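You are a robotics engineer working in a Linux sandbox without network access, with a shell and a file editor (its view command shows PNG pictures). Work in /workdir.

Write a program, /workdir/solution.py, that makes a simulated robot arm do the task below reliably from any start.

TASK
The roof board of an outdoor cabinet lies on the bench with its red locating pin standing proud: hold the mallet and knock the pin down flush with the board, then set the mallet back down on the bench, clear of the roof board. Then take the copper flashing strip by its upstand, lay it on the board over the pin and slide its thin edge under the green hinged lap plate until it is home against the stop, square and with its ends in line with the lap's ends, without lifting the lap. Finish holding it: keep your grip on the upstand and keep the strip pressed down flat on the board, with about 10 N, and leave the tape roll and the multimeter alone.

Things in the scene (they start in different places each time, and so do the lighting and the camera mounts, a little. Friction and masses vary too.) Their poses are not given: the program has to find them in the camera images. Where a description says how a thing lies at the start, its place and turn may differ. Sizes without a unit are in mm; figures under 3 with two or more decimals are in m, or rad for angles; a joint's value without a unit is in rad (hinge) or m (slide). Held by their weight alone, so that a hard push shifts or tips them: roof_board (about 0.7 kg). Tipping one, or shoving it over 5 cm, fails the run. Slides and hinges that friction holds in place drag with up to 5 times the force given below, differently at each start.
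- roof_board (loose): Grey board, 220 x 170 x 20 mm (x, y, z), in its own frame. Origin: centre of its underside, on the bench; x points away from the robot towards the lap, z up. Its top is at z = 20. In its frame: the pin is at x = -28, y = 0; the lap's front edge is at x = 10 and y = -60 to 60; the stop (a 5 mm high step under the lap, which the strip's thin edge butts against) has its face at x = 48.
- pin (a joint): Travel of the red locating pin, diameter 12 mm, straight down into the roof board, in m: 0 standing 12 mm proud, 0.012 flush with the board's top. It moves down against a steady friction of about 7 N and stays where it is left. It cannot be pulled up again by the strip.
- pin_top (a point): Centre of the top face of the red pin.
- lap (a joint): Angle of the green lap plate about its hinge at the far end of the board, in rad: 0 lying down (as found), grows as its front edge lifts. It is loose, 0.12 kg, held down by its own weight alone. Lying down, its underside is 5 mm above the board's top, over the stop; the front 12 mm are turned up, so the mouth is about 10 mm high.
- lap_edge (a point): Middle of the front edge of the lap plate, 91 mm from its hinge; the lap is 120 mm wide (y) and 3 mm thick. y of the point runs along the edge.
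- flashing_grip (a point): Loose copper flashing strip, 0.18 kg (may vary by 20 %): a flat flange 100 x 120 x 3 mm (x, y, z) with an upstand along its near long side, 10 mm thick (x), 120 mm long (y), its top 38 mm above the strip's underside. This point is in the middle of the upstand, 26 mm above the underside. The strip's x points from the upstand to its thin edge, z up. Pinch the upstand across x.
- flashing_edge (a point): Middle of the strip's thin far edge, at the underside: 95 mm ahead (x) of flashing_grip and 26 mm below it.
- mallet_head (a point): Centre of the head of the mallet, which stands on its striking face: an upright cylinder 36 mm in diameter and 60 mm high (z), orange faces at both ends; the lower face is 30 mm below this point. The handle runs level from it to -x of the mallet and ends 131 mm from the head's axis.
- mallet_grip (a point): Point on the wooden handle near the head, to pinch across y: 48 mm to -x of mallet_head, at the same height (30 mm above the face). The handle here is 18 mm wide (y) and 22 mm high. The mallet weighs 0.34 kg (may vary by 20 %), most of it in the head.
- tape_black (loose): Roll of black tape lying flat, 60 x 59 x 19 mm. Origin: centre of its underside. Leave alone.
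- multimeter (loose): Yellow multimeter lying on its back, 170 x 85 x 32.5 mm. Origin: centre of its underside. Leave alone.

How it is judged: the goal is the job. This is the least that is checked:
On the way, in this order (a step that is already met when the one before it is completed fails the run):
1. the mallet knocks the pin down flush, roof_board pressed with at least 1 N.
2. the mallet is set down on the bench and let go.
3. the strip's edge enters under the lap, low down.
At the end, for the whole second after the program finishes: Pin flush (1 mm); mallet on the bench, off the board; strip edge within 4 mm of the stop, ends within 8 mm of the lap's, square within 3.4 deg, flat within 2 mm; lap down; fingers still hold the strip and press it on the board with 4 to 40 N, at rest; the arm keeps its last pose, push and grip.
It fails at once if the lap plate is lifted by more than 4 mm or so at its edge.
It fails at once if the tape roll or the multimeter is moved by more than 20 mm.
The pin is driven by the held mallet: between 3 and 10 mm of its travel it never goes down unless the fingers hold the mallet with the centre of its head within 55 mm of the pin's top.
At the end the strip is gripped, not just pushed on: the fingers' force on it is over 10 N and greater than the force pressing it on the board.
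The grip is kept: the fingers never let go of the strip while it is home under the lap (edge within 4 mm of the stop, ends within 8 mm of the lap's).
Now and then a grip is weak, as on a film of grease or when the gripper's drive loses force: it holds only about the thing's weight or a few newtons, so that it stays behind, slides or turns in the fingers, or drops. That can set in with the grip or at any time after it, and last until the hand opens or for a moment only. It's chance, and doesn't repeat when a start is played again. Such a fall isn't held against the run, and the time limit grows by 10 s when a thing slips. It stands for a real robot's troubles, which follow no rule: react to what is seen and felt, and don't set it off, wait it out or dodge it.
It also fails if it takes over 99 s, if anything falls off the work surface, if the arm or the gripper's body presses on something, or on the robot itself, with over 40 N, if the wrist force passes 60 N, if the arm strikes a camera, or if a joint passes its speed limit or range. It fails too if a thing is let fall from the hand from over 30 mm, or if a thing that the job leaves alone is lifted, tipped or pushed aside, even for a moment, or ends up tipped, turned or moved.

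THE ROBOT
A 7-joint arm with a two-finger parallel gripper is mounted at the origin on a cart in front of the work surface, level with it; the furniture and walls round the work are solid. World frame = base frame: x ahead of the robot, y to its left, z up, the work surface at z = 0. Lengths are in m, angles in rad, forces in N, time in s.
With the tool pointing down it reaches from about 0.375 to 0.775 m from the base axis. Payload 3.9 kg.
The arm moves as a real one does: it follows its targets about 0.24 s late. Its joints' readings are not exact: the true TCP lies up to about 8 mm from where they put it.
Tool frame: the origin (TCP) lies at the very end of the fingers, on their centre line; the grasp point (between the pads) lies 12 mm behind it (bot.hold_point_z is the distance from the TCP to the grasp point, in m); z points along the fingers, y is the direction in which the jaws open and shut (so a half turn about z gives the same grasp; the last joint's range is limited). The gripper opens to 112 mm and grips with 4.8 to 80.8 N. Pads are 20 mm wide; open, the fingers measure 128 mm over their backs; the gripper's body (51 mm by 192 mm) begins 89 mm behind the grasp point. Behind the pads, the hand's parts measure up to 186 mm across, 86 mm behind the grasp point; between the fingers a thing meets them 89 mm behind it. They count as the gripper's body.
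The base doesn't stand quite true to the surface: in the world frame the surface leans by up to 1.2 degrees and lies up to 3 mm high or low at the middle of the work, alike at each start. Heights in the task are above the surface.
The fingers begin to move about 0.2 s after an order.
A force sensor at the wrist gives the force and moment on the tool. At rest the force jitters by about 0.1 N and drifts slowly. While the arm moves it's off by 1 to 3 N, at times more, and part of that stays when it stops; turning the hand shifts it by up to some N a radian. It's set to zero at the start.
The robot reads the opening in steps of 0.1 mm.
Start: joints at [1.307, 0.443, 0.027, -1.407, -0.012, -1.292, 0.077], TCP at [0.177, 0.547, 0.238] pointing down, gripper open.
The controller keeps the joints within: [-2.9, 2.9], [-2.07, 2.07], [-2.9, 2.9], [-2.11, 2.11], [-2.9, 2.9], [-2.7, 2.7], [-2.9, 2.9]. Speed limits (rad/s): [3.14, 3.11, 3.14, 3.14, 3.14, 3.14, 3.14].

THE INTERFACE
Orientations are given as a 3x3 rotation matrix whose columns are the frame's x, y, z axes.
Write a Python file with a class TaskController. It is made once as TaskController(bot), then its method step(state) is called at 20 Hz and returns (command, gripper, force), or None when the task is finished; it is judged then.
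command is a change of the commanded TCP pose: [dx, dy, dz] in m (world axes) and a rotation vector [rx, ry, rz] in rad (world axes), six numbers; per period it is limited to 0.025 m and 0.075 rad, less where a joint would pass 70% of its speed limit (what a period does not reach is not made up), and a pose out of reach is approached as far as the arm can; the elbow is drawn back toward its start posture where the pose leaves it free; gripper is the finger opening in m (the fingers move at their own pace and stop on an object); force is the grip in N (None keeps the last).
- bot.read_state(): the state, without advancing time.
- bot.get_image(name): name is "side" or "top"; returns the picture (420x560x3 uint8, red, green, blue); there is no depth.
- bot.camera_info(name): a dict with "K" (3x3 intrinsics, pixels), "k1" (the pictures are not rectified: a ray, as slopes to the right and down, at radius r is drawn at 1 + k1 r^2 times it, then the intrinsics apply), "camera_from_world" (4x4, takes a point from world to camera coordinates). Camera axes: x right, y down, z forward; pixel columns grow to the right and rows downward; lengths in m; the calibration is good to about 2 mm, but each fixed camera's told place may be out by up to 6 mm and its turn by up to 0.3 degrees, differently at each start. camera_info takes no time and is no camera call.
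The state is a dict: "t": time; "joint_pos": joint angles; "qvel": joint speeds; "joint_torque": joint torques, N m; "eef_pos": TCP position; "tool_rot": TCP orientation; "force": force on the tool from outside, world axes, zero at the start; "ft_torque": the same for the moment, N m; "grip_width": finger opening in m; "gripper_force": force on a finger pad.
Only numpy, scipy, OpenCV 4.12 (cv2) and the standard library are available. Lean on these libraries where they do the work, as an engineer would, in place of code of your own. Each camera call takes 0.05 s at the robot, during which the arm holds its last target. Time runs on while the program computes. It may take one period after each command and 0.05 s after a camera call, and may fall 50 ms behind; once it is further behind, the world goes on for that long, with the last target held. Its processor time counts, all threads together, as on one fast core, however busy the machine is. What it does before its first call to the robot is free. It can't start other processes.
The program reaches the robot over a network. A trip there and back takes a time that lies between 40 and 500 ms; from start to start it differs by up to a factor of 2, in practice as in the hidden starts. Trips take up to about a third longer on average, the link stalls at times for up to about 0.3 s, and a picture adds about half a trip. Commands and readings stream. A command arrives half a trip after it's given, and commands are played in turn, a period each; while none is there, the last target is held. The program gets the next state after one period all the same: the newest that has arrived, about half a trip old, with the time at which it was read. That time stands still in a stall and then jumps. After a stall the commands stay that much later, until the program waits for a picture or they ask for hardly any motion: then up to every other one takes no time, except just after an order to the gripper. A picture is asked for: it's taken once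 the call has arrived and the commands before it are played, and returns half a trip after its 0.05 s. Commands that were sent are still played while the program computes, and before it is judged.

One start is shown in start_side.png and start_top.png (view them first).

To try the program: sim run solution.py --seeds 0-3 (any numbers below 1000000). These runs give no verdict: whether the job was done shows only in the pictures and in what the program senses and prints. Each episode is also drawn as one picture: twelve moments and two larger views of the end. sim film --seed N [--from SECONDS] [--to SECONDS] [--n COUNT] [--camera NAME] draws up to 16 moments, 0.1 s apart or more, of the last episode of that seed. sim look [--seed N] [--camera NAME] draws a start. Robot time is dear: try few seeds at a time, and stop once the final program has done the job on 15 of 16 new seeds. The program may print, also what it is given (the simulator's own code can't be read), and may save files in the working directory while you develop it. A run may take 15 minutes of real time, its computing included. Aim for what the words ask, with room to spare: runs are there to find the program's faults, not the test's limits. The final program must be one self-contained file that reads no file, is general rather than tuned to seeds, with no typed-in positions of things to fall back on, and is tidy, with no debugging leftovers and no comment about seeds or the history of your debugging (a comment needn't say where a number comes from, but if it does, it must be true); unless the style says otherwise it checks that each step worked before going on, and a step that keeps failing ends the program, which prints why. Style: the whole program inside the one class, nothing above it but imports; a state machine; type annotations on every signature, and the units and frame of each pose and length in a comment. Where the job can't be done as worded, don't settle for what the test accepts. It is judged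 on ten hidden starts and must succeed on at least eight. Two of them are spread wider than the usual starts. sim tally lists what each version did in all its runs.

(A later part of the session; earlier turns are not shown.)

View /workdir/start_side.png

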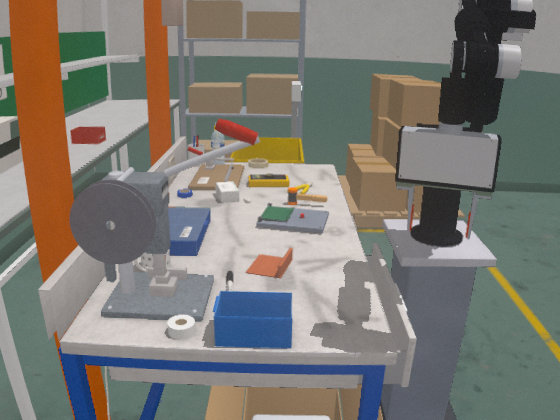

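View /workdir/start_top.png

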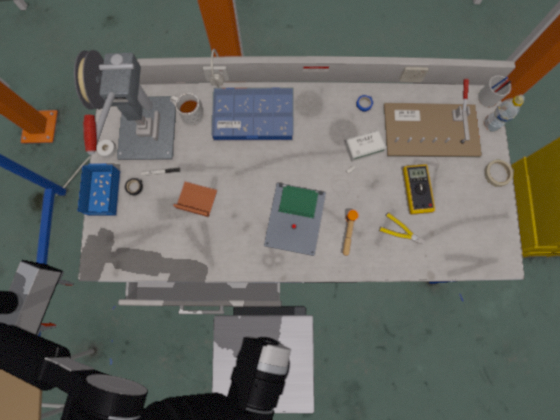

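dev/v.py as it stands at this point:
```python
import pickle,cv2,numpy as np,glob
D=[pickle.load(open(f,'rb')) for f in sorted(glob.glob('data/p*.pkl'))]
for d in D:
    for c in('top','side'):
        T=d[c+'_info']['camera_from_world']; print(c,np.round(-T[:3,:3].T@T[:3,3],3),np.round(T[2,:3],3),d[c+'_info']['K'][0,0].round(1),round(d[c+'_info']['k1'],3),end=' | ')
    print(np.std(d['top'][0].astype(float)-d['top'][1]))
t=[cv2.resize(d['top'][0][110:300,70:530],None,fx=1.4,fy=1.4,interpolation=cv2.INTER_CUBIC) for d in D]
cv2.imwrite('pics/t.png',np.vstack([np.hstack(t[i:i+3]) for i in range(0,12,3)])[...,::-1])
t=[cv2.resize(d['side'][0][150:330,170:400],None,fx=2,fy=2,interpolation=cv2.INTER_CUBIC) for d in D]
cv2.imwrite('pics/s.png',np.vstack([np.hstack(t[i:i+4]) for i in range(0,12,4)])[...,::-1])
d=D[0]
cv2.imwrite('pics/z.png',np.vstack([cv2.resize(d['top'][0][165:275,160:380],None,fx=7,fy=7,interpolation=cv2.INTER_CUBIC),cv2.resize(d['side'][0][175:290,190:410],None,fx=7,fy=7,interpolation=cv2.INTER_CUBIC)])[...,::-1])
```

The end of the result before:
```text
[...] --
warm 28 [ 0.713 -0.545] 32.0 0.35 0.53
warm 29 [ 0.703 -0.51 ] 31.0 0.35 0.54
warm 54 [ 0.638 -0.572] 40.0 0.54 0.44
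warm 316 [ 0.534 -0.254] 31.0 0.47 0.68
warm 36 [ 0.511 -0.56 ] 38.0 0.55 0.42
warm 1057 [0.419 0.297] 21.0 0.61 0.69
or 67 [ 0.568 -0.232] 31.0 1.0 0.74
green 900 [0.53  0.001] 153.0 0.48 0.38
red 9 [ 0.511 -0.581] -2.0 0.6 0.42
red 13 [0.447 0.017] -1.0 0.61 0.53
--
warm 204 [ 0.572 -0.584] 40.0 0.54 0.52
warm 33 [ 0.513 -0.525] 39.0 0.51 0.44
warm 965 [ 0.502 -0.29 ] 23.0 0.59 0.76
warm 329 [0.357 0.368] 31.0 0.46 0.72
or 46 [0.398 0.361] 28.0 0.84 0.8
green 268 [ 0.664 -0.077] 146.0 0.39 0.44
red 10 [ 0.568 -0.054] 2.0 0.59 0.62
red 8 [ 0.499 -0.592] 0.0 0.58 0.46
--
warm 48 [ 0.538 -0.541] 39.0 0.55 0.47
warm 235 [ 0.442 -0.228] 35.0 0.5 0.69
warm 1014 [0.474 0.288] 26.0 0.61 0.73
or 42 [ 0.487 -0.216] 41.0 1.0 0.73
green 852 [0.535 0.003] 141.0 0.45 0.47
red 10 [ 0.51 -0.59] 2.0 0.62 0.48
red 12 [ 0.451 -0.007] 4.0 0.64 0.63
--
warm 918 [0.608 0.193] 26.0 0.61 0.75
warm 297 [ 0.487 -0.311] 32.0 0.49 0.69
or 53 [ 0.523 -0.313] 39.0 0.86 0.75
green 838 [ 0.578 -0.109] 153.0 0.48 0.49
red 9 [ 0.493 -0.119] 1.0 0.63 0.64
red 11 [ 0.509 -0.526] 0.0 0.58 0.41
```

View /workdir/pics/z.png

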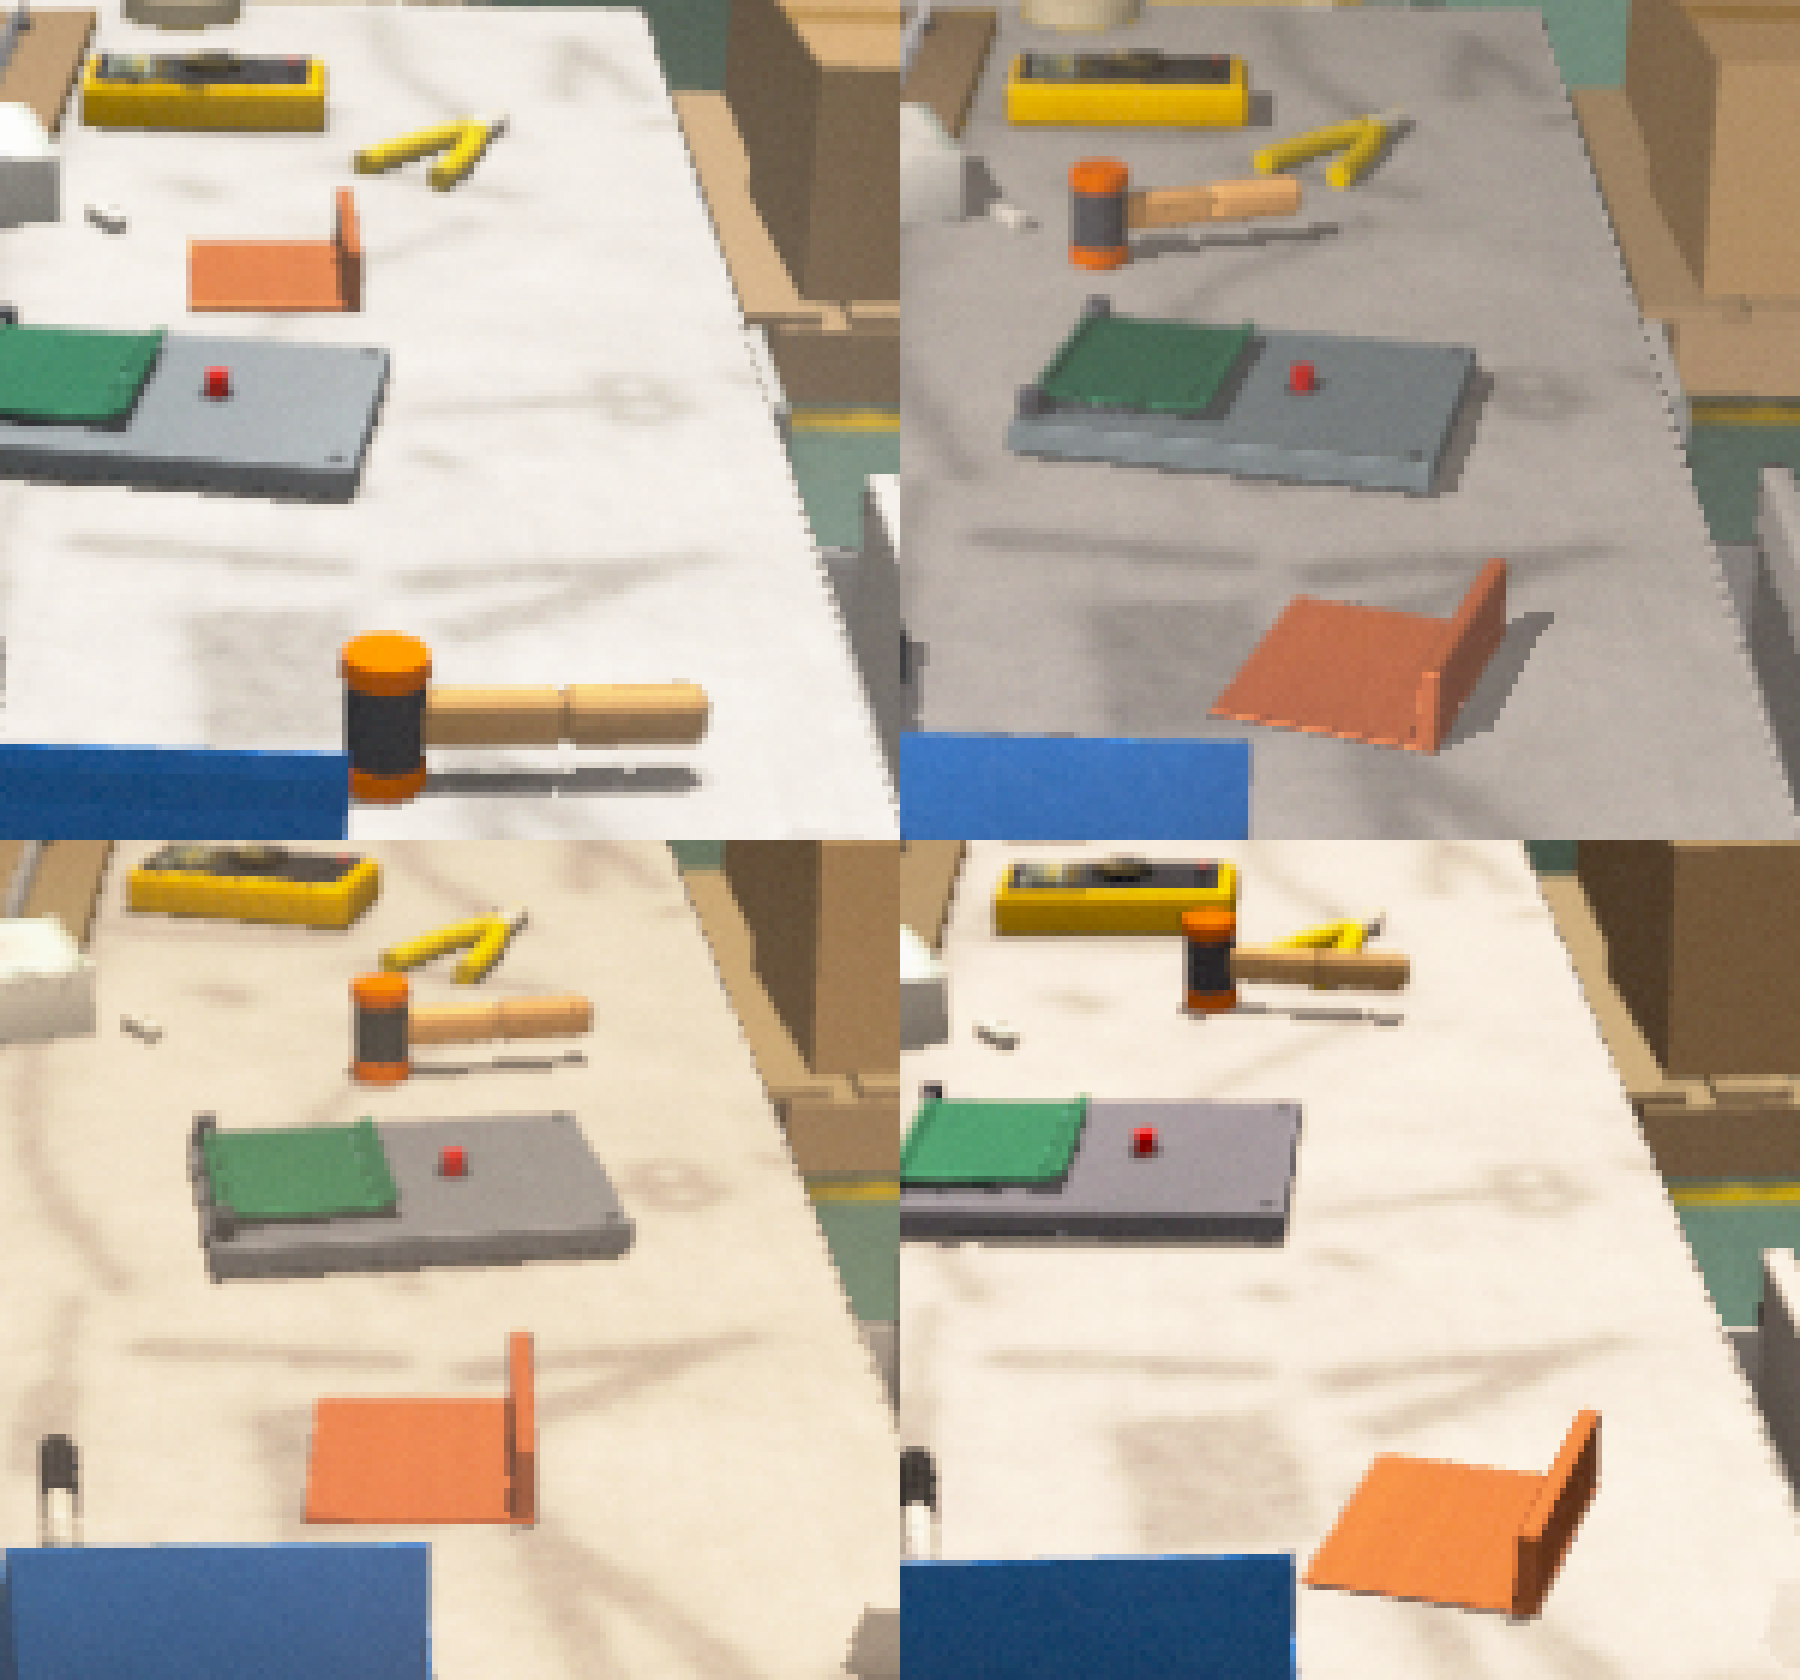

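```bash
cd /workdir; cat > dev/per.py <<'E'
import cv2, numpy as np
from scipy.optimize import least_squares
from scipy.ndimage import map_coordinates
from scipy.spatial.transform import Rotation
def box(x0,x1,hy,z0,z1): return np.array([(x,y,z) for x in(x0,x1) for y in(-hy,hy) for z in(z0,z1)])
def cyl(x,r,z0,z1):
    a=np.linspace(0,2*np.pi,16,endpoint=False)
    return np.array([(x+r*np.cos(t),r*np.sin(t),z) for t in a for z in(z0,z1)])
M={'strip':[('warm',box(-.005,.095,.06,0,.003)),('warm',box(-.005,.005,.06,0,.038))],
 'mallet':[('warm',cyl(0,.018,.048,.06)),('warm',cyl(0,.018,0,.01)),('warm',box(-.131,-.017,.009,.020,.040))],
 'board':[('green',box(.022,.099,.06,.025,.028)),('green',np.vstack([box(.022,.022,.06,.025,.028),box(.01,.01,.06,.030,.033)])),('red',cyl(-.028,.006,.02,.032))]}
def Rz(a): return Rotation.from_euler('z',a).as_matrix()
def proj(info,P):
    T=info['camera_from_world'];c=P@T[:3,:3].T+T[:3,3];n=c[:,:2]/c[:,2:]
    n=n*(1+info['k1']*(n**2).sum(1,keepdims=True));K=info['K']
    return n*[K[0,0],K[1,1]]+K[:2,2]
def bp(info,uv,z):
    n=cv2.undistortPoints(np.array(uv,float).reshape(-1,1,2),info['K'],np.array([info['k1'],0,0,0])).reshape(-1,2)
    T=info['camera_from_world'];o=-T[:3,:3].T@T[:3,3];d=np.c_[n,np.ones(len(n))]@T[:3,:3]
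    return o+d*((z-o[2])/d[:,2])[:,None]
def view(im,info):
    g=np.mgrid[.35:.7:20j,-.4:.4:40j,0:0:1j].reshape(3,-1).T
    uv=proj(info,g).round().astype(int); px=im[uv[:,1],uv[:,0]].astype(np.float32)
    px=px[px.sum(1)>=np.median(px.sum(1))]
    f=im.astype(np.float32)/np.median(px,0)
    R,G,B=cv2.split(f)
    return dict(info=info,rgb=f,warm=R-B,green=G-R,red=R-G,lum=f.max(2))
def edges(v,parts,R,p,reach):
    info=v['info'];W=[q@R.T+p for _,q in parts];U=[proj(info,w).astype(np.float32) for w in W]
    idx=[cv2.convexHull(u,returnPoints=False)[:,0] for u in U]
    out=[];tot=0
    s=np.arange(-reach-1.5,reach+1.51,.25)
    for k,(col,q) in enumerate(parts):
        X=[];N=[]
        for a,b in zip(idx[k],np.roll(idx[k],-1)):
            d=U[k][b]-U[k][a];L=np.hypot(*d)
            if L<.5: continue
            n=max(1,int(L)); t=(np.arange(n)+.5)/n
            if L>6: t=t[1:-1]
            X.append(q[a]+t[:,None]*(q[b]-q[a]));N.append(np.tile([d[1]/L,-d[0]/L],(len(t),1)))
        X=np.vstack(X);N=np.vstack(N);uv=proj(info,X@R.T+p)
        keep=np.array([all(cv2.pointPolygonTest(U[j][idx[j]],tuple(map(float,u)),True)<-.7 for j in range(len(parts)) if j!=k and parts[j][0]==col) for u in uv+N])
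        X,N,uv=X[keep],N[keep],uv[keep];tot+=len(X)
        if not len(X): continue
        g=uv[:,None]+s[None,:,None]*N[:,None]
        pr=map_coordinates(v[col],[g[...,1],g[...,0]],order=1)
        lum=map_coordinates(v['lum'],[g[...,1],g[...,0]],order=1)
        drop=pr[:,:-6]-pr[:,6:]
        i=np.argmax(drop,1).clip(3,drop.shape[1]-4)+3;r=np.arange(len(X))
        w=pr[r[:,None],i[:,None]+np.arange(-6,7)]
        hi,lo=w[:,0],w[:,-1]
        off=s[i]-1.5+np.trapezoid(((w-lo[:,None])/np.maximum(hi-lo,1e-3)[:,None]).clip(0,1),dx=.25)
        ok=(hi-lo>{'warm':.15,'green':.1,'red':.15}[col])&(lo<.4*hi)
        out.append((X[ok],N[ok],(uv+off[:,None]*N)[ok],np.full(ok.sum(),k)))
    return [np.concatenate(a) for a in zip(*out)],tot
def fit(v,parts,pose,free=(0,1,3),reaches=(4,2.5,1.5,1.5)):
    pose=np.array(pose,float);free=list(free)
    for reach in reaches:
        (X,N,uv,k),tot=edges(v,parts,Rz(pose[3]),pose[:3],reach)
        def res(d):
            q=pose.copy();q[free]+=d[:-1]
            return np.r_[((proj(v['info'],X@Rz(q[3]).T+q[:3])-uv)*N).sum(1)+d[-1],d[-1]*1]
        r=least_squares(res,np.zeros(len(free)+1),loss='soft_l1',f_scale=.3,x_scale='jac')
        pose[free]+=r.x[:-1]
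    return pose,dict(X=X,uv=uv,N=N,k=k,res=r.fun[:-1],bias=r.x[-1],frac=(abs(r.fun)<.7).sum()/tot)
def blobs(v,mask,z):
    n,l,st,c=cv2.connectedComponentsWithStats(mask.astype(np.uint8))
    for i in range(1,n):
        if st[i,4]>=5:
            p=bp(v['info'],c[i],z)[0]
            if .25<p[0]<.78 and abs(p[1])<.55:
                yield bp(v['info'],np.argwhere(l==i)[:,::-1],z),l==i
def find(v):
    H,S,V=cv2.split(cv2.cvtColor(v['rgb'],cv2.COLOR_RGB2HSV))
    out={}
    lap=max(blobs(v,(H>110)&(H<175)&(v['green']>.12),.028),key=lambda b:len(b[0]))[0].mean(0)
    pin=min((b[0].mean(0) for b in blobs(v,((H>340)|(H<12))&(v['red']>.2),.03)),key=lambda p:abs(np.linalg.norm(p-lap)-.083))
    a=np.arctan2(*(lap-pin)[1::-1]);out['board']=fit(v,M['board'],[*(pin[:2]+.028*np.array([np.cos(a),np.sin(a)])),0,a])
    c={'strip':[],'mallet':[]}
    for P,m in blobs(v,(H>5)&(H<45)&(v['warm']>.2),.02):
        (cx,cy),(w,h),a=cv2.minAreaRect(P[:,:2].astype(np.float32));a=np.radians(a)+(np.pi/2 if h>w else 0);w,h=max(w,h),min(w,h)
        if .11<w<.19 and .015<h<.06:
            for t in(a,a+np.pi): c['mallet'].append(fit(v,M['mallet'],[*(bp(v['info'],proj(v['info'],np.array([[cx,cy,.02]])),.04)[0,:2]+.056*np.array([np.cos(t),np.sin(t)])),0,t]))
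        if .1<w<.16 and .08<h<.14:
            for t in a+np.arange(4)*np.pi/2: c['strip'].append(fit(v,M['strip'],[*(bp(v['info'],proj(v['info'],np.array([[cx,cy,.02]])),.005)[0,:2]-.045*np.array([np.cos(t),np.sin(t)])),0,t]))
    for k in c:
        print(k,[round(float(f[1]['frac']),2) for f in c[k]],end=' ')
        out[k]=max(c[k],key=lambda f:f[1]['frac'])
    print()
    return out
def draw(v,parts,pose,f,Z=7,h=34):
    c=proj(v['info'],np.vstack([q for _,q in parts]).mean(0)[None]@Rz(pose[3]).T+pose[:3])[0].astype(int)-h
    im=cv2.resize((v['rgb'][c[1]:c[1]+2*h,c[0]:c[0]+2*h]*200).clip(0,255).astype(np.uint8),None,fx=Z,fy=Z,interpolation=cv2.INTER_CUBIC)
    for _,q in parts:
        u=((proj(v['info'],q@Rz(pose[3]).T+pose[:3])-c+.5)*Z).astype(np.int32);cv2.polylines(im,[cv2.convexHull(u)],True,(0,0,255))
    for u in f['uv']: cv2.circle(im,tuple(((u-c+.5)*Z).astype(int).tolist()),1,(255,255,0),-1)
    return im[...,::-1]
if __name__=='__main__':
    import pickle,glob,time
    np.set_printoptions(precision=1,suppress=True,linewidth=200);rows=[]
    for fn in sorted(glob.glob('data/p*.pkl')):
        d=pickle.load(open(fn,'rb'));t0=time.time()
        v=view(d['top'][0],d['top_info']);s=view(d['side'][0],d['side_info']);o=find(v);print('time',time.time()-t0);row=[]
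        for k,(p,f) in o.items():
            p2,f2=fit(s,M[k],p,free=(0,2),reaches=(7,4,2))
            p2,f2=fit(s,M[k],p2,free=(0,2,3),reaches=(1.5,1.5))
            print('  ',k,p*[1e3,1e3,1e3,57.3],'%.2f %.2f %.2f'%(f['bias'],f['res'].std(),f['frac']),'side',(p2-p)*[1e3,1e3,1e3,57.3],'%.2f %.2f %.2f'%(f2['bias'],f2['res'].std(),f2['frac']))
            row+=[draw(v,M[k],p,f,5,32),draw(s,M[k],p2,f2,5,32)]
        rows.append(np.hstack(row))
    cv2.imwrite('pics/z.png',np.vstack([rows[i] for i in(0,4,5,8,9)]))
E
python3 dev/per.py
```

View /workdir/pics/z.png

```text
strip [0.64, 0.76, 0.55, 1.0] mallet [0.61, 0.89] 
time 0.2212824821472168
   board [590.  -59.8   0.  -11.3] 0.08 0.61 0.74 side [-5.8  0.  -8.3 -0.1] -0.06 0.62 0.86
   strip [ 489.8 -234.9    0.   376.7] -0.47 0.19 1.00 side [-5.4  0.  -5.5  0.4] -0.54 0.72 0.76
   mallet [475.7 151.    0.  317.1] -0.55 0.54 0.89 side [ -4.9   0.  -11.7  -1.2] -0.36 0.34 0.95
strip [0.22, 0.7, 0.59, 1.01] mallet [0.54, 0.92] 
time 0.22298622131347656
   board [572.7  11.8   0.   -9.5] 0.11 0.56 0.76 side [ 1.4  0.  -9.8 -0.6] -0.04 0.69 0.84
   strip [ 421.  -167.9    0.   357.1] -0.53 0.16 1.01 side [  1.4   0.  -10.9   0.1] -0.02 0.13 1.01
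   mallet [465.  193.6   0.  334.2] -0.61 0.47 0.92 side [  3.5   0.  -13.3  -1.3] -0.41 0.30 0.93
strip [0.24, 0.79, 0.61, 1.0] mallet [0.95, 0.6] 
time 0.20629310607910156
   board [463.9  68.1   0.   10.3] 0.14 0.60 0.77 side [ 2.9  0.   2.1 -0.5] 0.01 0.50 0.85
   strip [ 329.4 -261.6    0.   349.5] -0.47 0.15 1.00 side [1.6 0.  5.1 0.3] -0.19 0.17 1.01
   mallet [414.  288.8   0.   21.1] -0.51 0.32 0.95 side [ 4.5  0.  -2.2 -0.2] -0.38 0.40 0.86
strip [0.6, 0.67, 0.41, 1.0] mallet [0.57, 0.96] 
time 0.20526337623596191
   board [ 525.4 -118.3    0.     1.9] 0.14 0.59 0.73 side [-2.6  0.   7.7 -0.6] 0.22 0.58 0.80
   strip [ 499.2 -312.3    0.   351.1] -0.58 0.25 1.00 side [-6.2  0.  10.2  0.1] -0.09 0.20 0.95
   mallet [504.6 189.7   0.  335.7] -0.46 0.36 0.96 side [ 0.7  0.  -0.1 -1.8] -0.35 0.29 0.91
strip [0.7, 0.88, 0.52, 0.97] mallet [0.57, 0.94] 
time 0.20818781852722168
   board [570.2 -53.4   0.   -5. ] 0.13 0.55 0.76 side [ 1.1  0.  -0.5  0.1] -0.16 0.70 0.84
   strip [364.8 369.    0.  340.9] -0.53 0.22 0.97 side [-0.   0.  -9.  -0.4] -0.15 0.35 0.97
   mallet [ 501.2 -364.4    0.   344.6] -0.62 0.33 0.94 side [ 4.4  0.   2.8 -5.4] 0.01 0.68 0.64
strip [0.6, 0.74, 0.63, 0.99] mallet [0.96, 0.57] 
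time 0.23859953880310059
   board [485.5 -86.3   0.   -2.7] 0.15 0.63 0.75 side [-4.5  0.  -1.5 -0.6] 0.01 0.64 0.88
   strip [556.2 199.6   0.  341.8] -0.57 0.26 0.99 side [-2.5  0.  -4.4 -0.8] -0.10 0.30 0.97
   mallet [ 578.7 -292.7    0.    22.2] -0.54 0.21 0.96 side [-5.6  0.   2.   0.3] -0.31 0.52 0.90
strip [0.23, 0.74, 0.65, 0.99] mallet [0.93, 0.57] 
time 0.18692898750305176
   board [585.8  -0.4   0.   -9.8] -0.00 0.60 0.78 side [ 9.   0.  -4.7 -0.2] -0.03 0.62 0.82
   strip [ 458.4 -238.5    0.   366.9] -0.63 0.19 0.99 side [ 8.9  0.  -3.8 -0.9] -0.16 0.36 0.95
   mallet [405.4 305.3   0.   13.3] -0.71 0.34 0.93 side [  7.9   0.  -11.5   0.5] -0.43 0.28 0.89
strip [0.61, 0.73, 0.54, 1.0] mallet [0.94, 0.54] 
time 0.20871949195861816
   board [584.3  24.3   0.   -6.1] 0.07 0.61 0.76 side [-0.3  0.   0.5 -0.7] -0.03 0.65 0.83
   strip [ 493.4 -215.2    0.   363.9] -0.67 0.25 1.00 side [-2.3  0.   1.8 -0.8] -0.11 0.19 1.00
   mallet [465.2 393.6   0.    4.7] -0.72 0.30 0.94 side [ 2.6  0.  -7.6 -1.8] -0.39 0.41 0.87
strip [0.68, 0.9, 0.67, 0.99] mallet [0.97, 0.6] 
time 0.21692967414855957
   board [477.   12.    0.  -11.1] 0.04 0.62 0.78 side [20.2  0.   1.3 -0.1] 0.13 0.72 0.82
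   strip [380.5 315.5   0.  342.4] -0.40 0.21 0.99 side [18.9  0.  -4.9 -0.4] -0.04 0.32 0.97
   mallet [ 571.6 -234.4    0.    22.5] -0.58 0.31 0.97 side [20.3  0.   4.2  0.1] -0.38 0.38 0.91
strip [0.22, 0.75, 0.66, 1.0] mallet [0.55, 0.9] 
time 0.19957780838012695
   board [598.3 -57.9   0.   -8.4] 0.16 0.54 0.76 side [ 0.9  0.  -4.2 -0.1] -0.01 0.62 0.84
   strip [ 464.2 -305.6    0.   375.6] -0.42 0.16 1.00 side [ 1.6  0.  -3.3 -0.3] -0.03 0.23 0.93
   mallet [398.8 363.2   0.  359.2] -0.61 0.36 0.90 side [  0.9   0.  -12.5  -1.1] -0.31 0.25 0.91
strip [0.63, 0.74, 0.62, 1.0] mallet [0.94, 0.61] 
time 0.20449447631835938
   board [480.9  -3.5   0.    6.5] 0.09 0.52 0.79 side [-2.9  0.   7.5  0.1] 0.02 0.50 0.87
   strip [433.6 293.2   0.  357.9] -0.59 0.18 1.00 side [-3.2  0.   1.8 -0.6] -0.05 0.16 1.01
   mallet [ 487.7 -219.4    0.     9.4] -0.50 0.37 0.94 side [-1.8  0.   9.6  0.1] -0.33 0.43 0.92
strip [0.44, 0.7, 0.6, 0.98] mallet [0.57, 0.96] 
time 0.21987462043762207
   board [ 523.9 -115.7    0.     6.3] 0.10 0.59 0.77 side [ -1.1   0.  -11.4   0.1] -0.05 0.63 0.86
   strip [572.  200.8   0.  353. ] -0.74 0.34 0.98 side [ -4.7   0.  -14.3   0.1] -0.16 0.30 0.98
   mallet [ 527.1 -315.     0.   351. ] -0.54 0.29 0.96 side [ 0.9  0.  -9.3 -3.4] -0.13 0.66 0.69
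```

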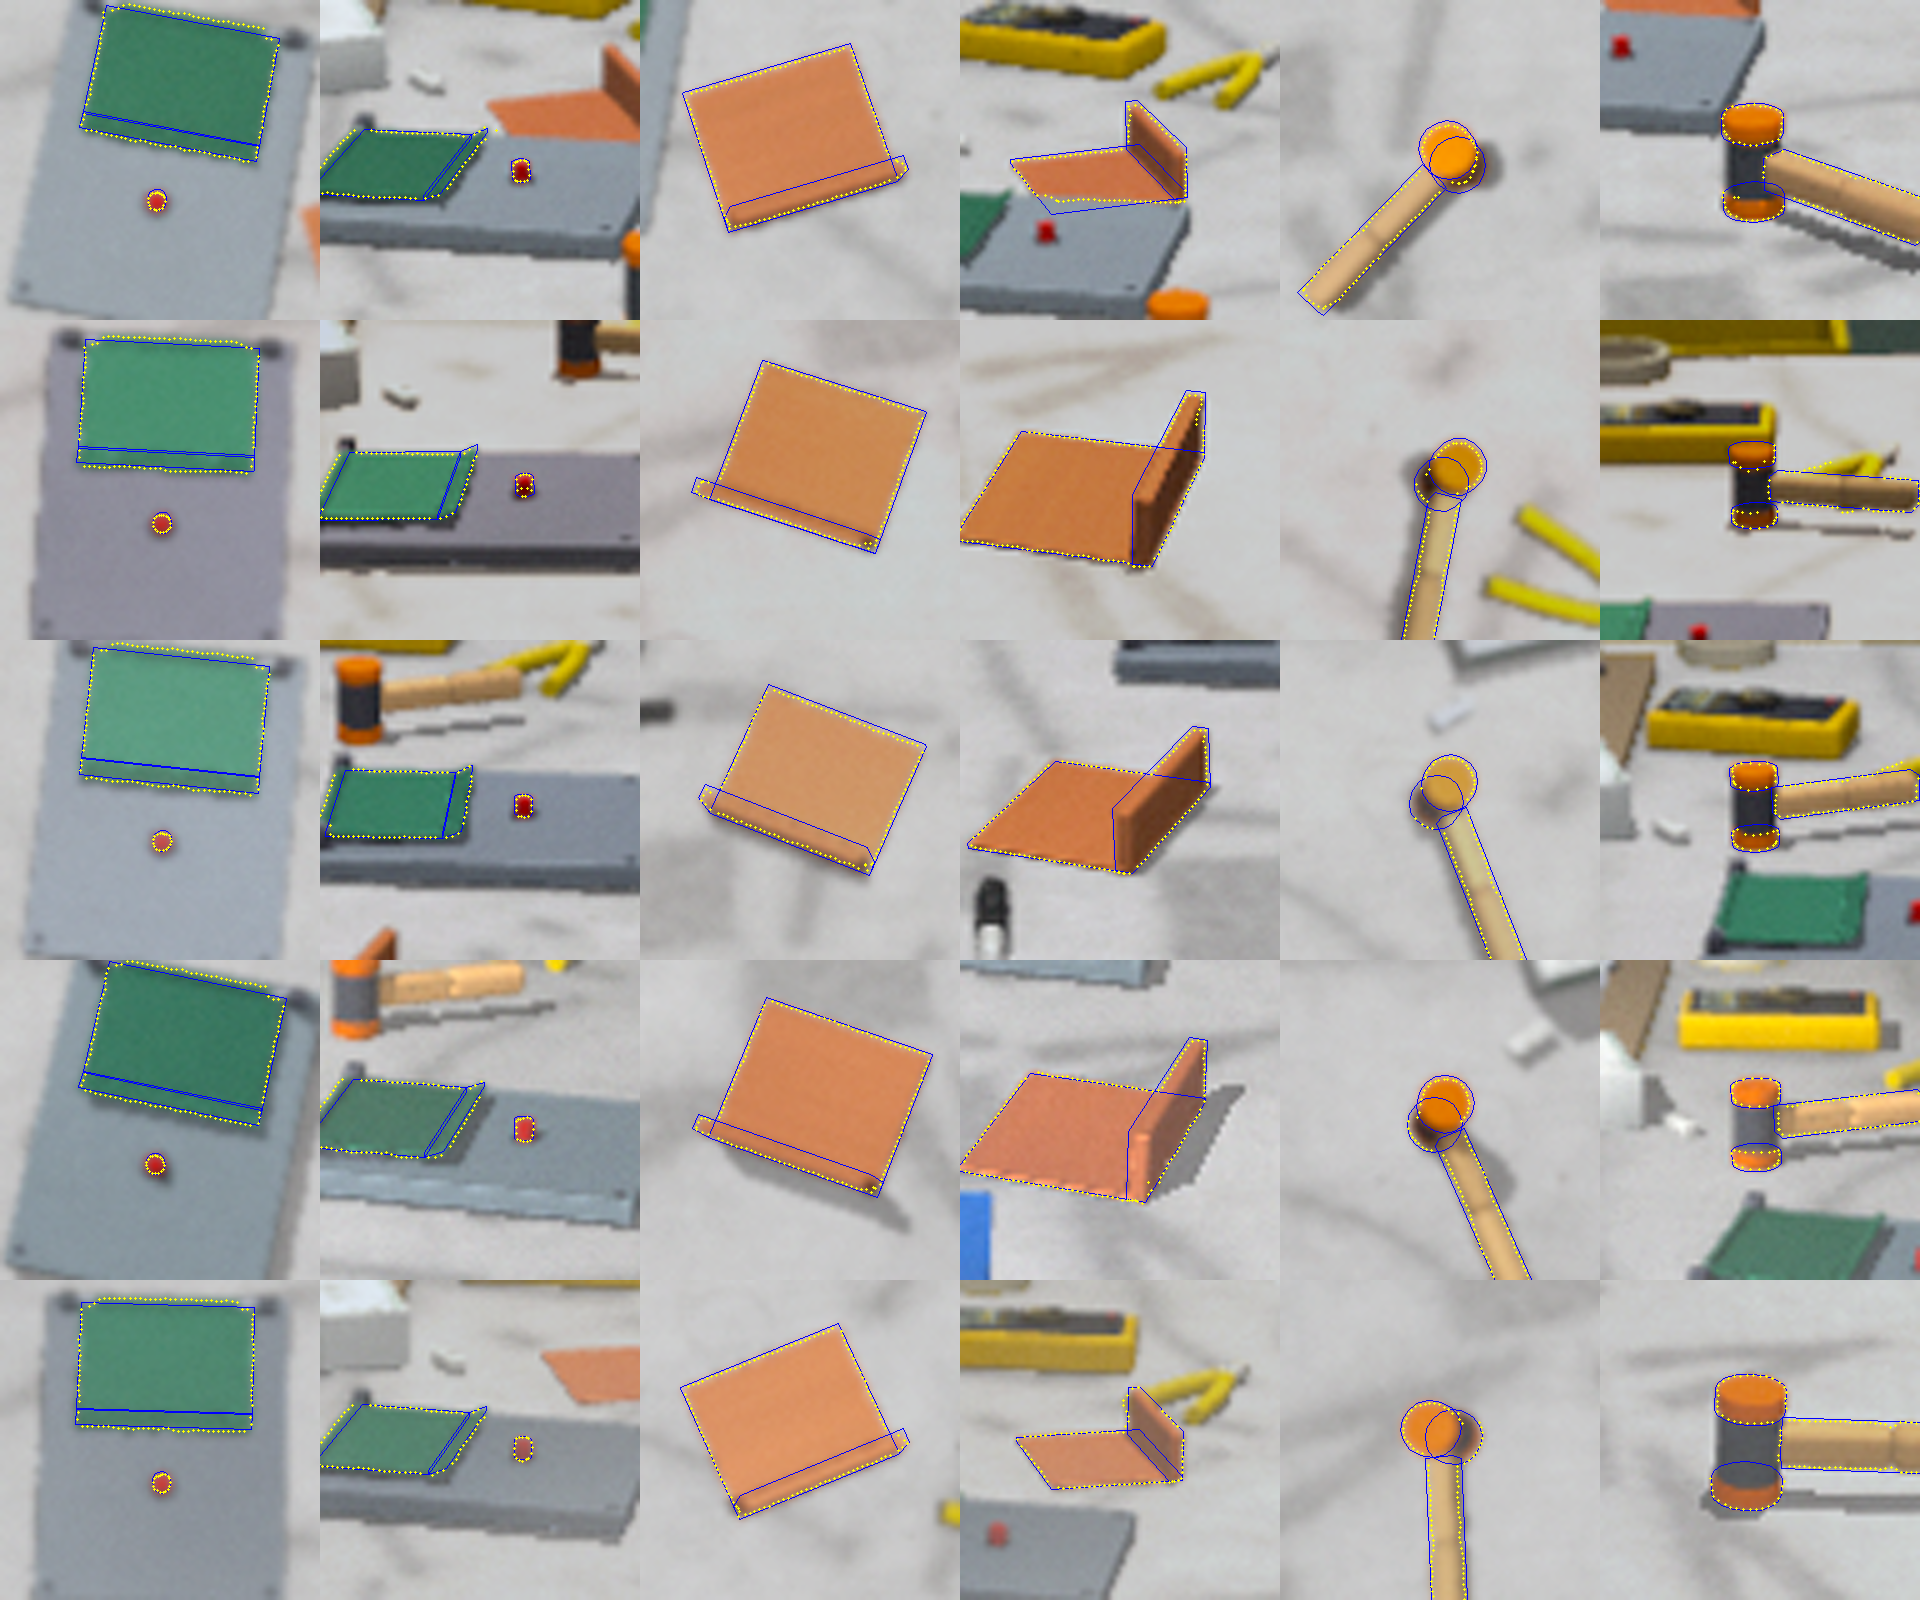

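```bash
cd /workdir; sed -i 's/box(.022,.099,.06/box(.022,.106,.06/; s/    R,G,B=cv2.split(f)/    R,G,B=cv2.split(f**GAM)/; s/^def box/import os;GAM=float(os.environ.get("GAM",1))\ndef box/' dev/per.py; for g in 1 2.2; do GAM=$g python3 dev/per.py | grep -v time | head -24; done
cat > dev/base.py <<'E'
import sys; sys.path.insert(0,'/workdir/dev')
import numpy as np,pickle,per,time
from scipy.spatial.transform import Rotation as Ro
np.set_printoptions(precision=4,suppress=True,linewidth=200)
class Base:
    def __init__(s,bot):
        s.bot=bot;s.g=None;s.log=[];s.w=.112;s.f=40;s.tag='';s.ims={}
    def step(s,st):
        s.st=st
        if s.g is None: s.p=st['eef_pos'].copy();s.R=st['tool_rot'].copy();s.g=s.main()
        p,R=s.p.copy(),s.R.copy()
        try: next(s.g)
        except StopIteration:
            pickle.dump((s.log,s.ims),open('/workdir/data/%s.pkl'%s.name,'wb'));return None
        s.log.append(dict(st,p=s.p.copy(),R=s.R.copy(),tag=s.tag,w=s.w))
        return np.r_[s.p-p,Ro.from_matrix(s.R@R.T).as_rotvec()],s.w,s.f
    def wait(s,T):
        for i in range(int(T*20)): yield
    def move(s,p,R=None,v=.2,T=None):
        p0,R0=s.p.copy(),s.R.copy();R=R0 if R is None else R;rv=Ro.from_matrix(R@R0.T).as_rotvec();p=np.array(p,float)
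        n=int(20*(T or max(np.linalg.norm(p-p0)/v,np.linalg.norm(rv)/.7,.3)))
        for i in range(1,n+1):
            a=.5-.5*np.cos(np.pi*i/n);s.p=p0+a*(p-p0);s.R=Ro.from_rotvec(a*rv).as_matrix()@R0;yield
    def snap(s,k):
        s.ims[k]={c:(s.bot.get_image(c),s.bot.camera_info(c)) for c in('top','side')};s.ims[k]['st']=s.st
    def down(s,yaw): return per.Rz(yaw)@np.diag([1.,-1,-1])
    def pr(s,k): st=s.st;print(k,'t%.2f'%st['t'],'err',(st['eef_pos']-s.p)*1e3,'rot',np.degrees(Ro.from_matrix(st['tool_rot']@s.R.T).as_rotvec()).round(2),'z%.4f'%st['eef_pos'][2],'F',st['force'].round(1),'M',st['ft_torque'].round(3),'w%.4f g%.1f'%(st['grip_width'],st['gripper_force']))
E
cat > dev/e1.py <<'E'
import sys; sys.path.insert(0,'/workdir/dev')
from base import *
class TaskController(Base):
    name='e1'
    def main(s):
        s.snap('0');o=per.find(per.view(*s.ims['0']['top']));m,b,f=o['mallet'][0],o['board'][0],o['strip'][0]
        g=m[:3]+per.Rz(m[3])@[-.045,0,.018];s.w=.06
        yield from s.move([g[0],g[1],.13],s.down(m[3]));yield from s.wait(1.2);s.pr('above');s.snap('above')
        yield from s.move(g,v=.08);yield from s.wait(1.2);s.pr('down');s.snap('down')
        s.w=0;s.f=80;s.tag='grip';yield from s.wait(1.5);s.pr('grip')
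        yield from s.move(g+[0,0,.05],v=.05);yield from s.wait(1.2);s.pr('lift');s.snap('lift')
        q=b[:3]+per.Rz(b[3])@[-.028-.045,0,.068]
        yield from s.move(q,s.down(b[3]));yield from s.wait(1.2);s.pr('over');s.snap('over')
        s.tag='press';F0=s.st['force'][2]
        while s.st['force'][2]-F0<35 and s.p[2]>.01: s.p=s.p-[0,0,.00015];yield
        yield from s.wait(1);s.pr('pressed');s.snap('pressed');s.tag='up'
        yield from s.move(q,v=.05);yield from s.wait(1.2);s.pr('up');s.snap('up')
        yield from s.move(g+[0,0,.05],s.down(m[3]));yield from s.move(g,v=.04);yield from s.wait(1);s.pr('set');s.w=.06;yield from s.wait(1)
        yield from s.move(g+[0,0,.1])
        g=f[:3]+[0,0,.014]
        yield from s.move(g+[0,0,.1],s.down(f[3]+np.pi/2));yield from s.move(g,v=.08);yield from s.wait(1.2);s.pr('down2');s.snap('down2')
        s.w=0;s.f=60;s.tag='grip2';yield from s.wait(1.5);s.pr('grip')
        yield from s.move(g+[0,0,.04],v=.05);yield from s.wait(1.2);s.pr('lift');s.snap('lift2')
        q=b[:3]+per.Rz(b[3])@[-.105,0,.054]
        yield from s.move(q,s.down(b[3]+np.pi/2));yield from s.wait(1.2);s.pr('over');s.snap('over2')
        s.tag='press2';F0=s.st['force'][2]
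        while s.st['force'][2]-F0<15 and s.p[2]>.01: s.p=s.p-[0,0,.00015];yield
        yield from s.wait(1);s.pr('pressed');s.snap('pressed2')
E
sim run dev/e1.py --seeds 0
```

```text
strip [0.64, 0.76, 0.55, 1.0] mallet [0.61, 0.89] 
   board [588.  -59.6   0.  -11.2] -0.30 0.32 0.96 side [-4.5  0.  -8.4 -0. ] -0.14 0.39 0.95
   strip [ 489.8 -234.9    0.   376.7] -0.47 0.19 1.00 side [-5.4  0.  -5.5  0.4] -0.54 0.72 0.76
   mallet [475.7 151.    0.  317.1] -0.55 0.54 0.89 side [ -4.9   0.  -11.7  -1.2] -0.36 0.34 0.95
strip [0.22, 0.7, 0.59, 1.01] mallet [0.54, 0.92] 
   board [570.5  11.8   0.   -9.2] -0.27 0.30 0.97 side [ 3.   0.  -9.8 -0.7] -0.11 0.41 0.94
   strip [ 421.  -167.9    0.   357.1] -0.53 0.16 1.01 side [  1.4   0.  -10.9   0.1] -0.02 0.13 1.01
   mallet [465.  193.6   0.  334.2] -0.61 0.47 0.92 side [  3.5   0.  -13.3  -1.3] -0.41 0.30 0.93
strip [0.24, 0.79, 0.61, 1.0] mallet [0.95, 0.6] 
   board [461.8  67.6   0.   10.3] -0.25 0.32 0.96 side [ 3.2  0.   1.9 -1.2] -0.17 0.40 0.97
   strip [ 329.4 -261.6    0.   349.5] -0.47 0.15 1.00 side [1.6 0.  5.1 0.3] -0.19 0.17 1.01
   mallet [414.  288.8   0.   21.1] -0.51 0.32 0.95 side [ 4.5  0.  -2.2 -0.2] -0.38 0.40 0.86
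strip [0.6, 0.67, 0.41, 1.0] mallet [0.57, 0.96] 
   board [ 523.2 -118.5    0.     2. ] -0.23 0.34 0.97 side [-1.8  0.   7.4 -0.6] 0.05 0.60 0.90
   strip [ 499.2 -312.3    0.   351.1] -0.58 0.25 1.00 side [-6.2  0.  10.2  0.1] -0.09 0.20 0.95
   mallet [504.6 189.7   0.  335.7] -0.46 0.36 0.96 side [ 0.7  0.  -0.1 -1.8] -0.35 0.29 0.91
strip [0.7, 0.88, 0.52, 0.97] mallet [0.57, 0.94] 
   board [567.9 -53.2   0.   -5.1] -0.25 0.33 0.97 side [ 2.7  0.  -0.5  0. ] -0.20 0.44 0.93
   strip [364.8 369.    0.  340.9] -0.53 0.22 0.97 side [-0.   0.  -9.  -0.4] -0.15 0.35 0.97
   mallet [ 501.2 -364.4    0.   344.6] -0.62 0.33 0.94 side [ 4.4  0.   2.8 -5.4] 0.01 0.68 0.64
strip [0.6, 0.74, 0.63, 0.99] mallet [0.96, 0.57] 
   board [483.6 -86.2   0.   -2.7] -0.17 0.30 0.97 side [-3.1  0.  -1.5 -0.8] -0.05 0.47 0.95
   strip [556.2 199.6   0.  341.8] -0.57 0.26 0.99 side [-2.5  0.  -4.4 -0.8] -0.10 0.30 0.97
   mallet [ 578.7 -292.7    0.    22.2] -0.54 0.21 0.96 side [-5.6  0.   2.   0.3] -0.31 0.52 0.90
strip [0.63, 0.77, 0.02, 0.93] mallet [0.36, 0.17, 0.59, 0.88] 
   board [588.9 -59.5   0.  -11.1] -0.06 0.33 0.89 side [-4.8  0.  -7.3 -0.6] 0.04 0.36 0.94
   strip [ 491.2 -233.9    0.   376.5] -0.54 0.38 0.93 side [-6.6  0.  -4.7  0.9] -0.41 0.76 0.74
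   mallet [477.3 151.9   0.  317.5] -0.78 0.55 0.88 side [ -6.7   0.  -11.1  -2.2] -0.25 0.38 0.94
strip [0.18, 0.58, 0.53, 1.01] mallet [0.55, 0.83] 
   board [571.8  12.5   0.   -9.2] -0.12 0.33 0.61 side [ 2.3  0.  -8.6 -0.9] 0.07 0.42 0.92
   strip [ 422.5 -167.5    0.   357.1] -0.57 0.29 1.01 side [  0.    0.  -10.4   0.3] 0.10 0.17 1.01
   mallet [467.6 195.8   0.  335.3] -0.95 0.58 0.83 side [  1.3   0.  -12.1  -2.2] -0.48 0.32 0.94
strip [0.22, 0.74, 0.53, 1.0] mallet [0.9, 0.58] 
   board [462.6  67.6   0.   10.3] -0.11 0.34 0.96 side [ 2.4  0.   2.6 -1.4] -0.14 0.40 0.95
   strip [ 330.5 -261.7    0.   349.3] -0.51 0.24 1.00 side [1.2 0.  5.6 1.2] -0.15 0.53 0.90
   mallet [415.4 289.8   0.   21.3] -0.55 0.41 0.90 side [ 3.6  0.  -1.4 -1. ] -0.25 0.40 0.86
strip [0.6, 0.59, 0.06, 0.76] mallet [0.56, 0.9] 
   board [ 523.8 -118.4    0.     2. ] 0.01 0.37 0.95 side [-2.5  0.   9.   0.1] 0.03 0.66 0.89
   strip [ 501.7 -312.2    0.   351.1] -0.92 0.52 0.76 side [-9.7  0.  10.9  0.3] 0.10 0.69 0.88
   mallet [506.1 191.4   0.  336.4] -0.68 0.55 0.90 side [-0.7  0.   0.8 -2.9] -0.16 0.35 0.91
strip [0.69, 0.9, 0.51, 0.98] mallet [0.63, 0.92] 
   board [568.5 -53.3   0.   -5.1] -0.10 0.37 0.94 side [2.3 0.  0.7 0.9] -0.21 0.56 0.91
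   strip [364.6 368.9   0.  341. ] -0.34 0.26 0.98 side [  7.9   0.  -10.   -2. ] -1.32 1.15 0.36
   mallet [ 503.3 -366.     0.   344.6] -0.69 0.29 0.92 side [ 3.3  0.  14.2  4.9] -0.20 1.06 0.40
strip [0.48, 0.76, 0.18, 0.91] mallet [0.92, 0.53] 
   board [484.2 -86.3   0.   -2.8] -0.07 0.34 0.96 side [-3.2  0.  -0.6 -1.3] 0.10 0.48 0.94
   strip [557.4 198.6   0.  342.1] -0.73 0.42 0.91 side [-4.3  0.  -4.5 -1.3] 0.05 0.36 0.98
   mallet [ 579.6 -293.4    0.    22. ] -0.65 0.36 0.92 side [-6.4  0.   2.1  0.1] -0.18 0.60 0.86
seed 0: ran (62.38 s, 0.25 s of it while the program computed)
  peaks (forces smoothed over 0.04 s; joint_speed as a share of its limit): {'wrist_N': 51.01, 'joint_speed': 0.45}
  printed:
    strip [0.64, 0.76, 0.55, 1.0] mallet [0.61, 0.89] 
    above t5.01 err [0.377  0.5234 0.5811] rot [-0.05 -0.06 -0.  ] z0.1306 F [  5.  -12.5  -0.1] M [-0.437 -0.167 -0.113] w0.0600 g0.0
    down t8.51 err [-0.1097  0.4032  0.2546] rot [-0.05 -0.01 -0.03] z0.0183 F [  4.9 -12.2   0.1] M [-0.416 -0.17  -0.119] w0.0600 g0.0
    grip t10.90 err [0.0828 0.3015 0.6175] rot [-0.06 -0.04 -0.  ] z0.0186 F [  5.5 -12.5  -0.8] M [-0.424 -0.301 -0.124] w0.0176 g79.4
    lift t13.06 err [0.2437 1.6345 0.9341] rot [-0.05 -0.11  0.15] z0.0689 F [  5.1 -12.5  -3.6] M [-0.356 -0.121 -0.142] w0.0176 g79.4
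    over t16.38 err [0.5317 1.012  0.5111] rot [-0.05 -0.08  0.25] z0.0685 F [ 6.1 -8.5 -3.7] M [-0.257 -0.128 -0.09 ] w0.0176 g79.4
    pressed t28.70 err [0.1954 0.5644 4.8667] rot [-0.   -0.09  0.03] z0.0417 F [-3.5 -1.8 49.6] M [0.855 0.971 0.045] w0.0176 g80.0
    up t31.36 err [0.0476 0.4669 0.5538] rot [-0.02 -0.07  0.01] z0.0686 F [ 6.6 -8.3 -3.6] M [-0.282 -0.135 -0.094] w0.0176 g80.0
    set t35.75 err [-0.0718  0.7871  0.667 ] rot [ 0.03 -0.03 -0.01] z0.0187 F [  4.9 -12.7  -2.8] M [-0.413 -0.149 -0.123] w0.0176 g80.0
    down2 t43.40 err [-1.4548  0.9744 -0.0517] rot [0.13 0.16 0.  ] z0.0139 F [-4.5 -0.6  0.2] M [-0.028  0.15   0.016] w0.0600 g0.0
    grip t45.88 err [0.6583 0.2018 0.7648] rot [ 0.05 -0.05 -0.  ] z0.0148 F [-4.1 -0.6  3.2] M [ 0.056 -0.416 -0.013] w0.0097 g59.9
    lift t47.83 err [0.1534 0.3258 0.6837] rot [ 0.07  0.02 -0.  ] z0.0547 F [-4.7 -0.4 -1.3] M [-0.051  0.2    0.016] w0.0097 g59.8
    over t50.92 err [-0.1449 -0.2034  0.8371] rot [ 0.09 -0.03 -0.21] z0.0548 F [-1.2 -0.2 -1.4] M [-0.018  0.057  0.006] w0.0097 g60.0
    pressed t60.05 err [ 1.6816 -0.3622  2.9974] rot [ 0.04 -0.2  -0.03] z0.0355 F [-6.3  0.8 28.9] M [0.648 0.498 0.028] w0.0097 g60.1
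seed 0 drawn, picture: /workdir/pics/film_13_0.png
1 run
```

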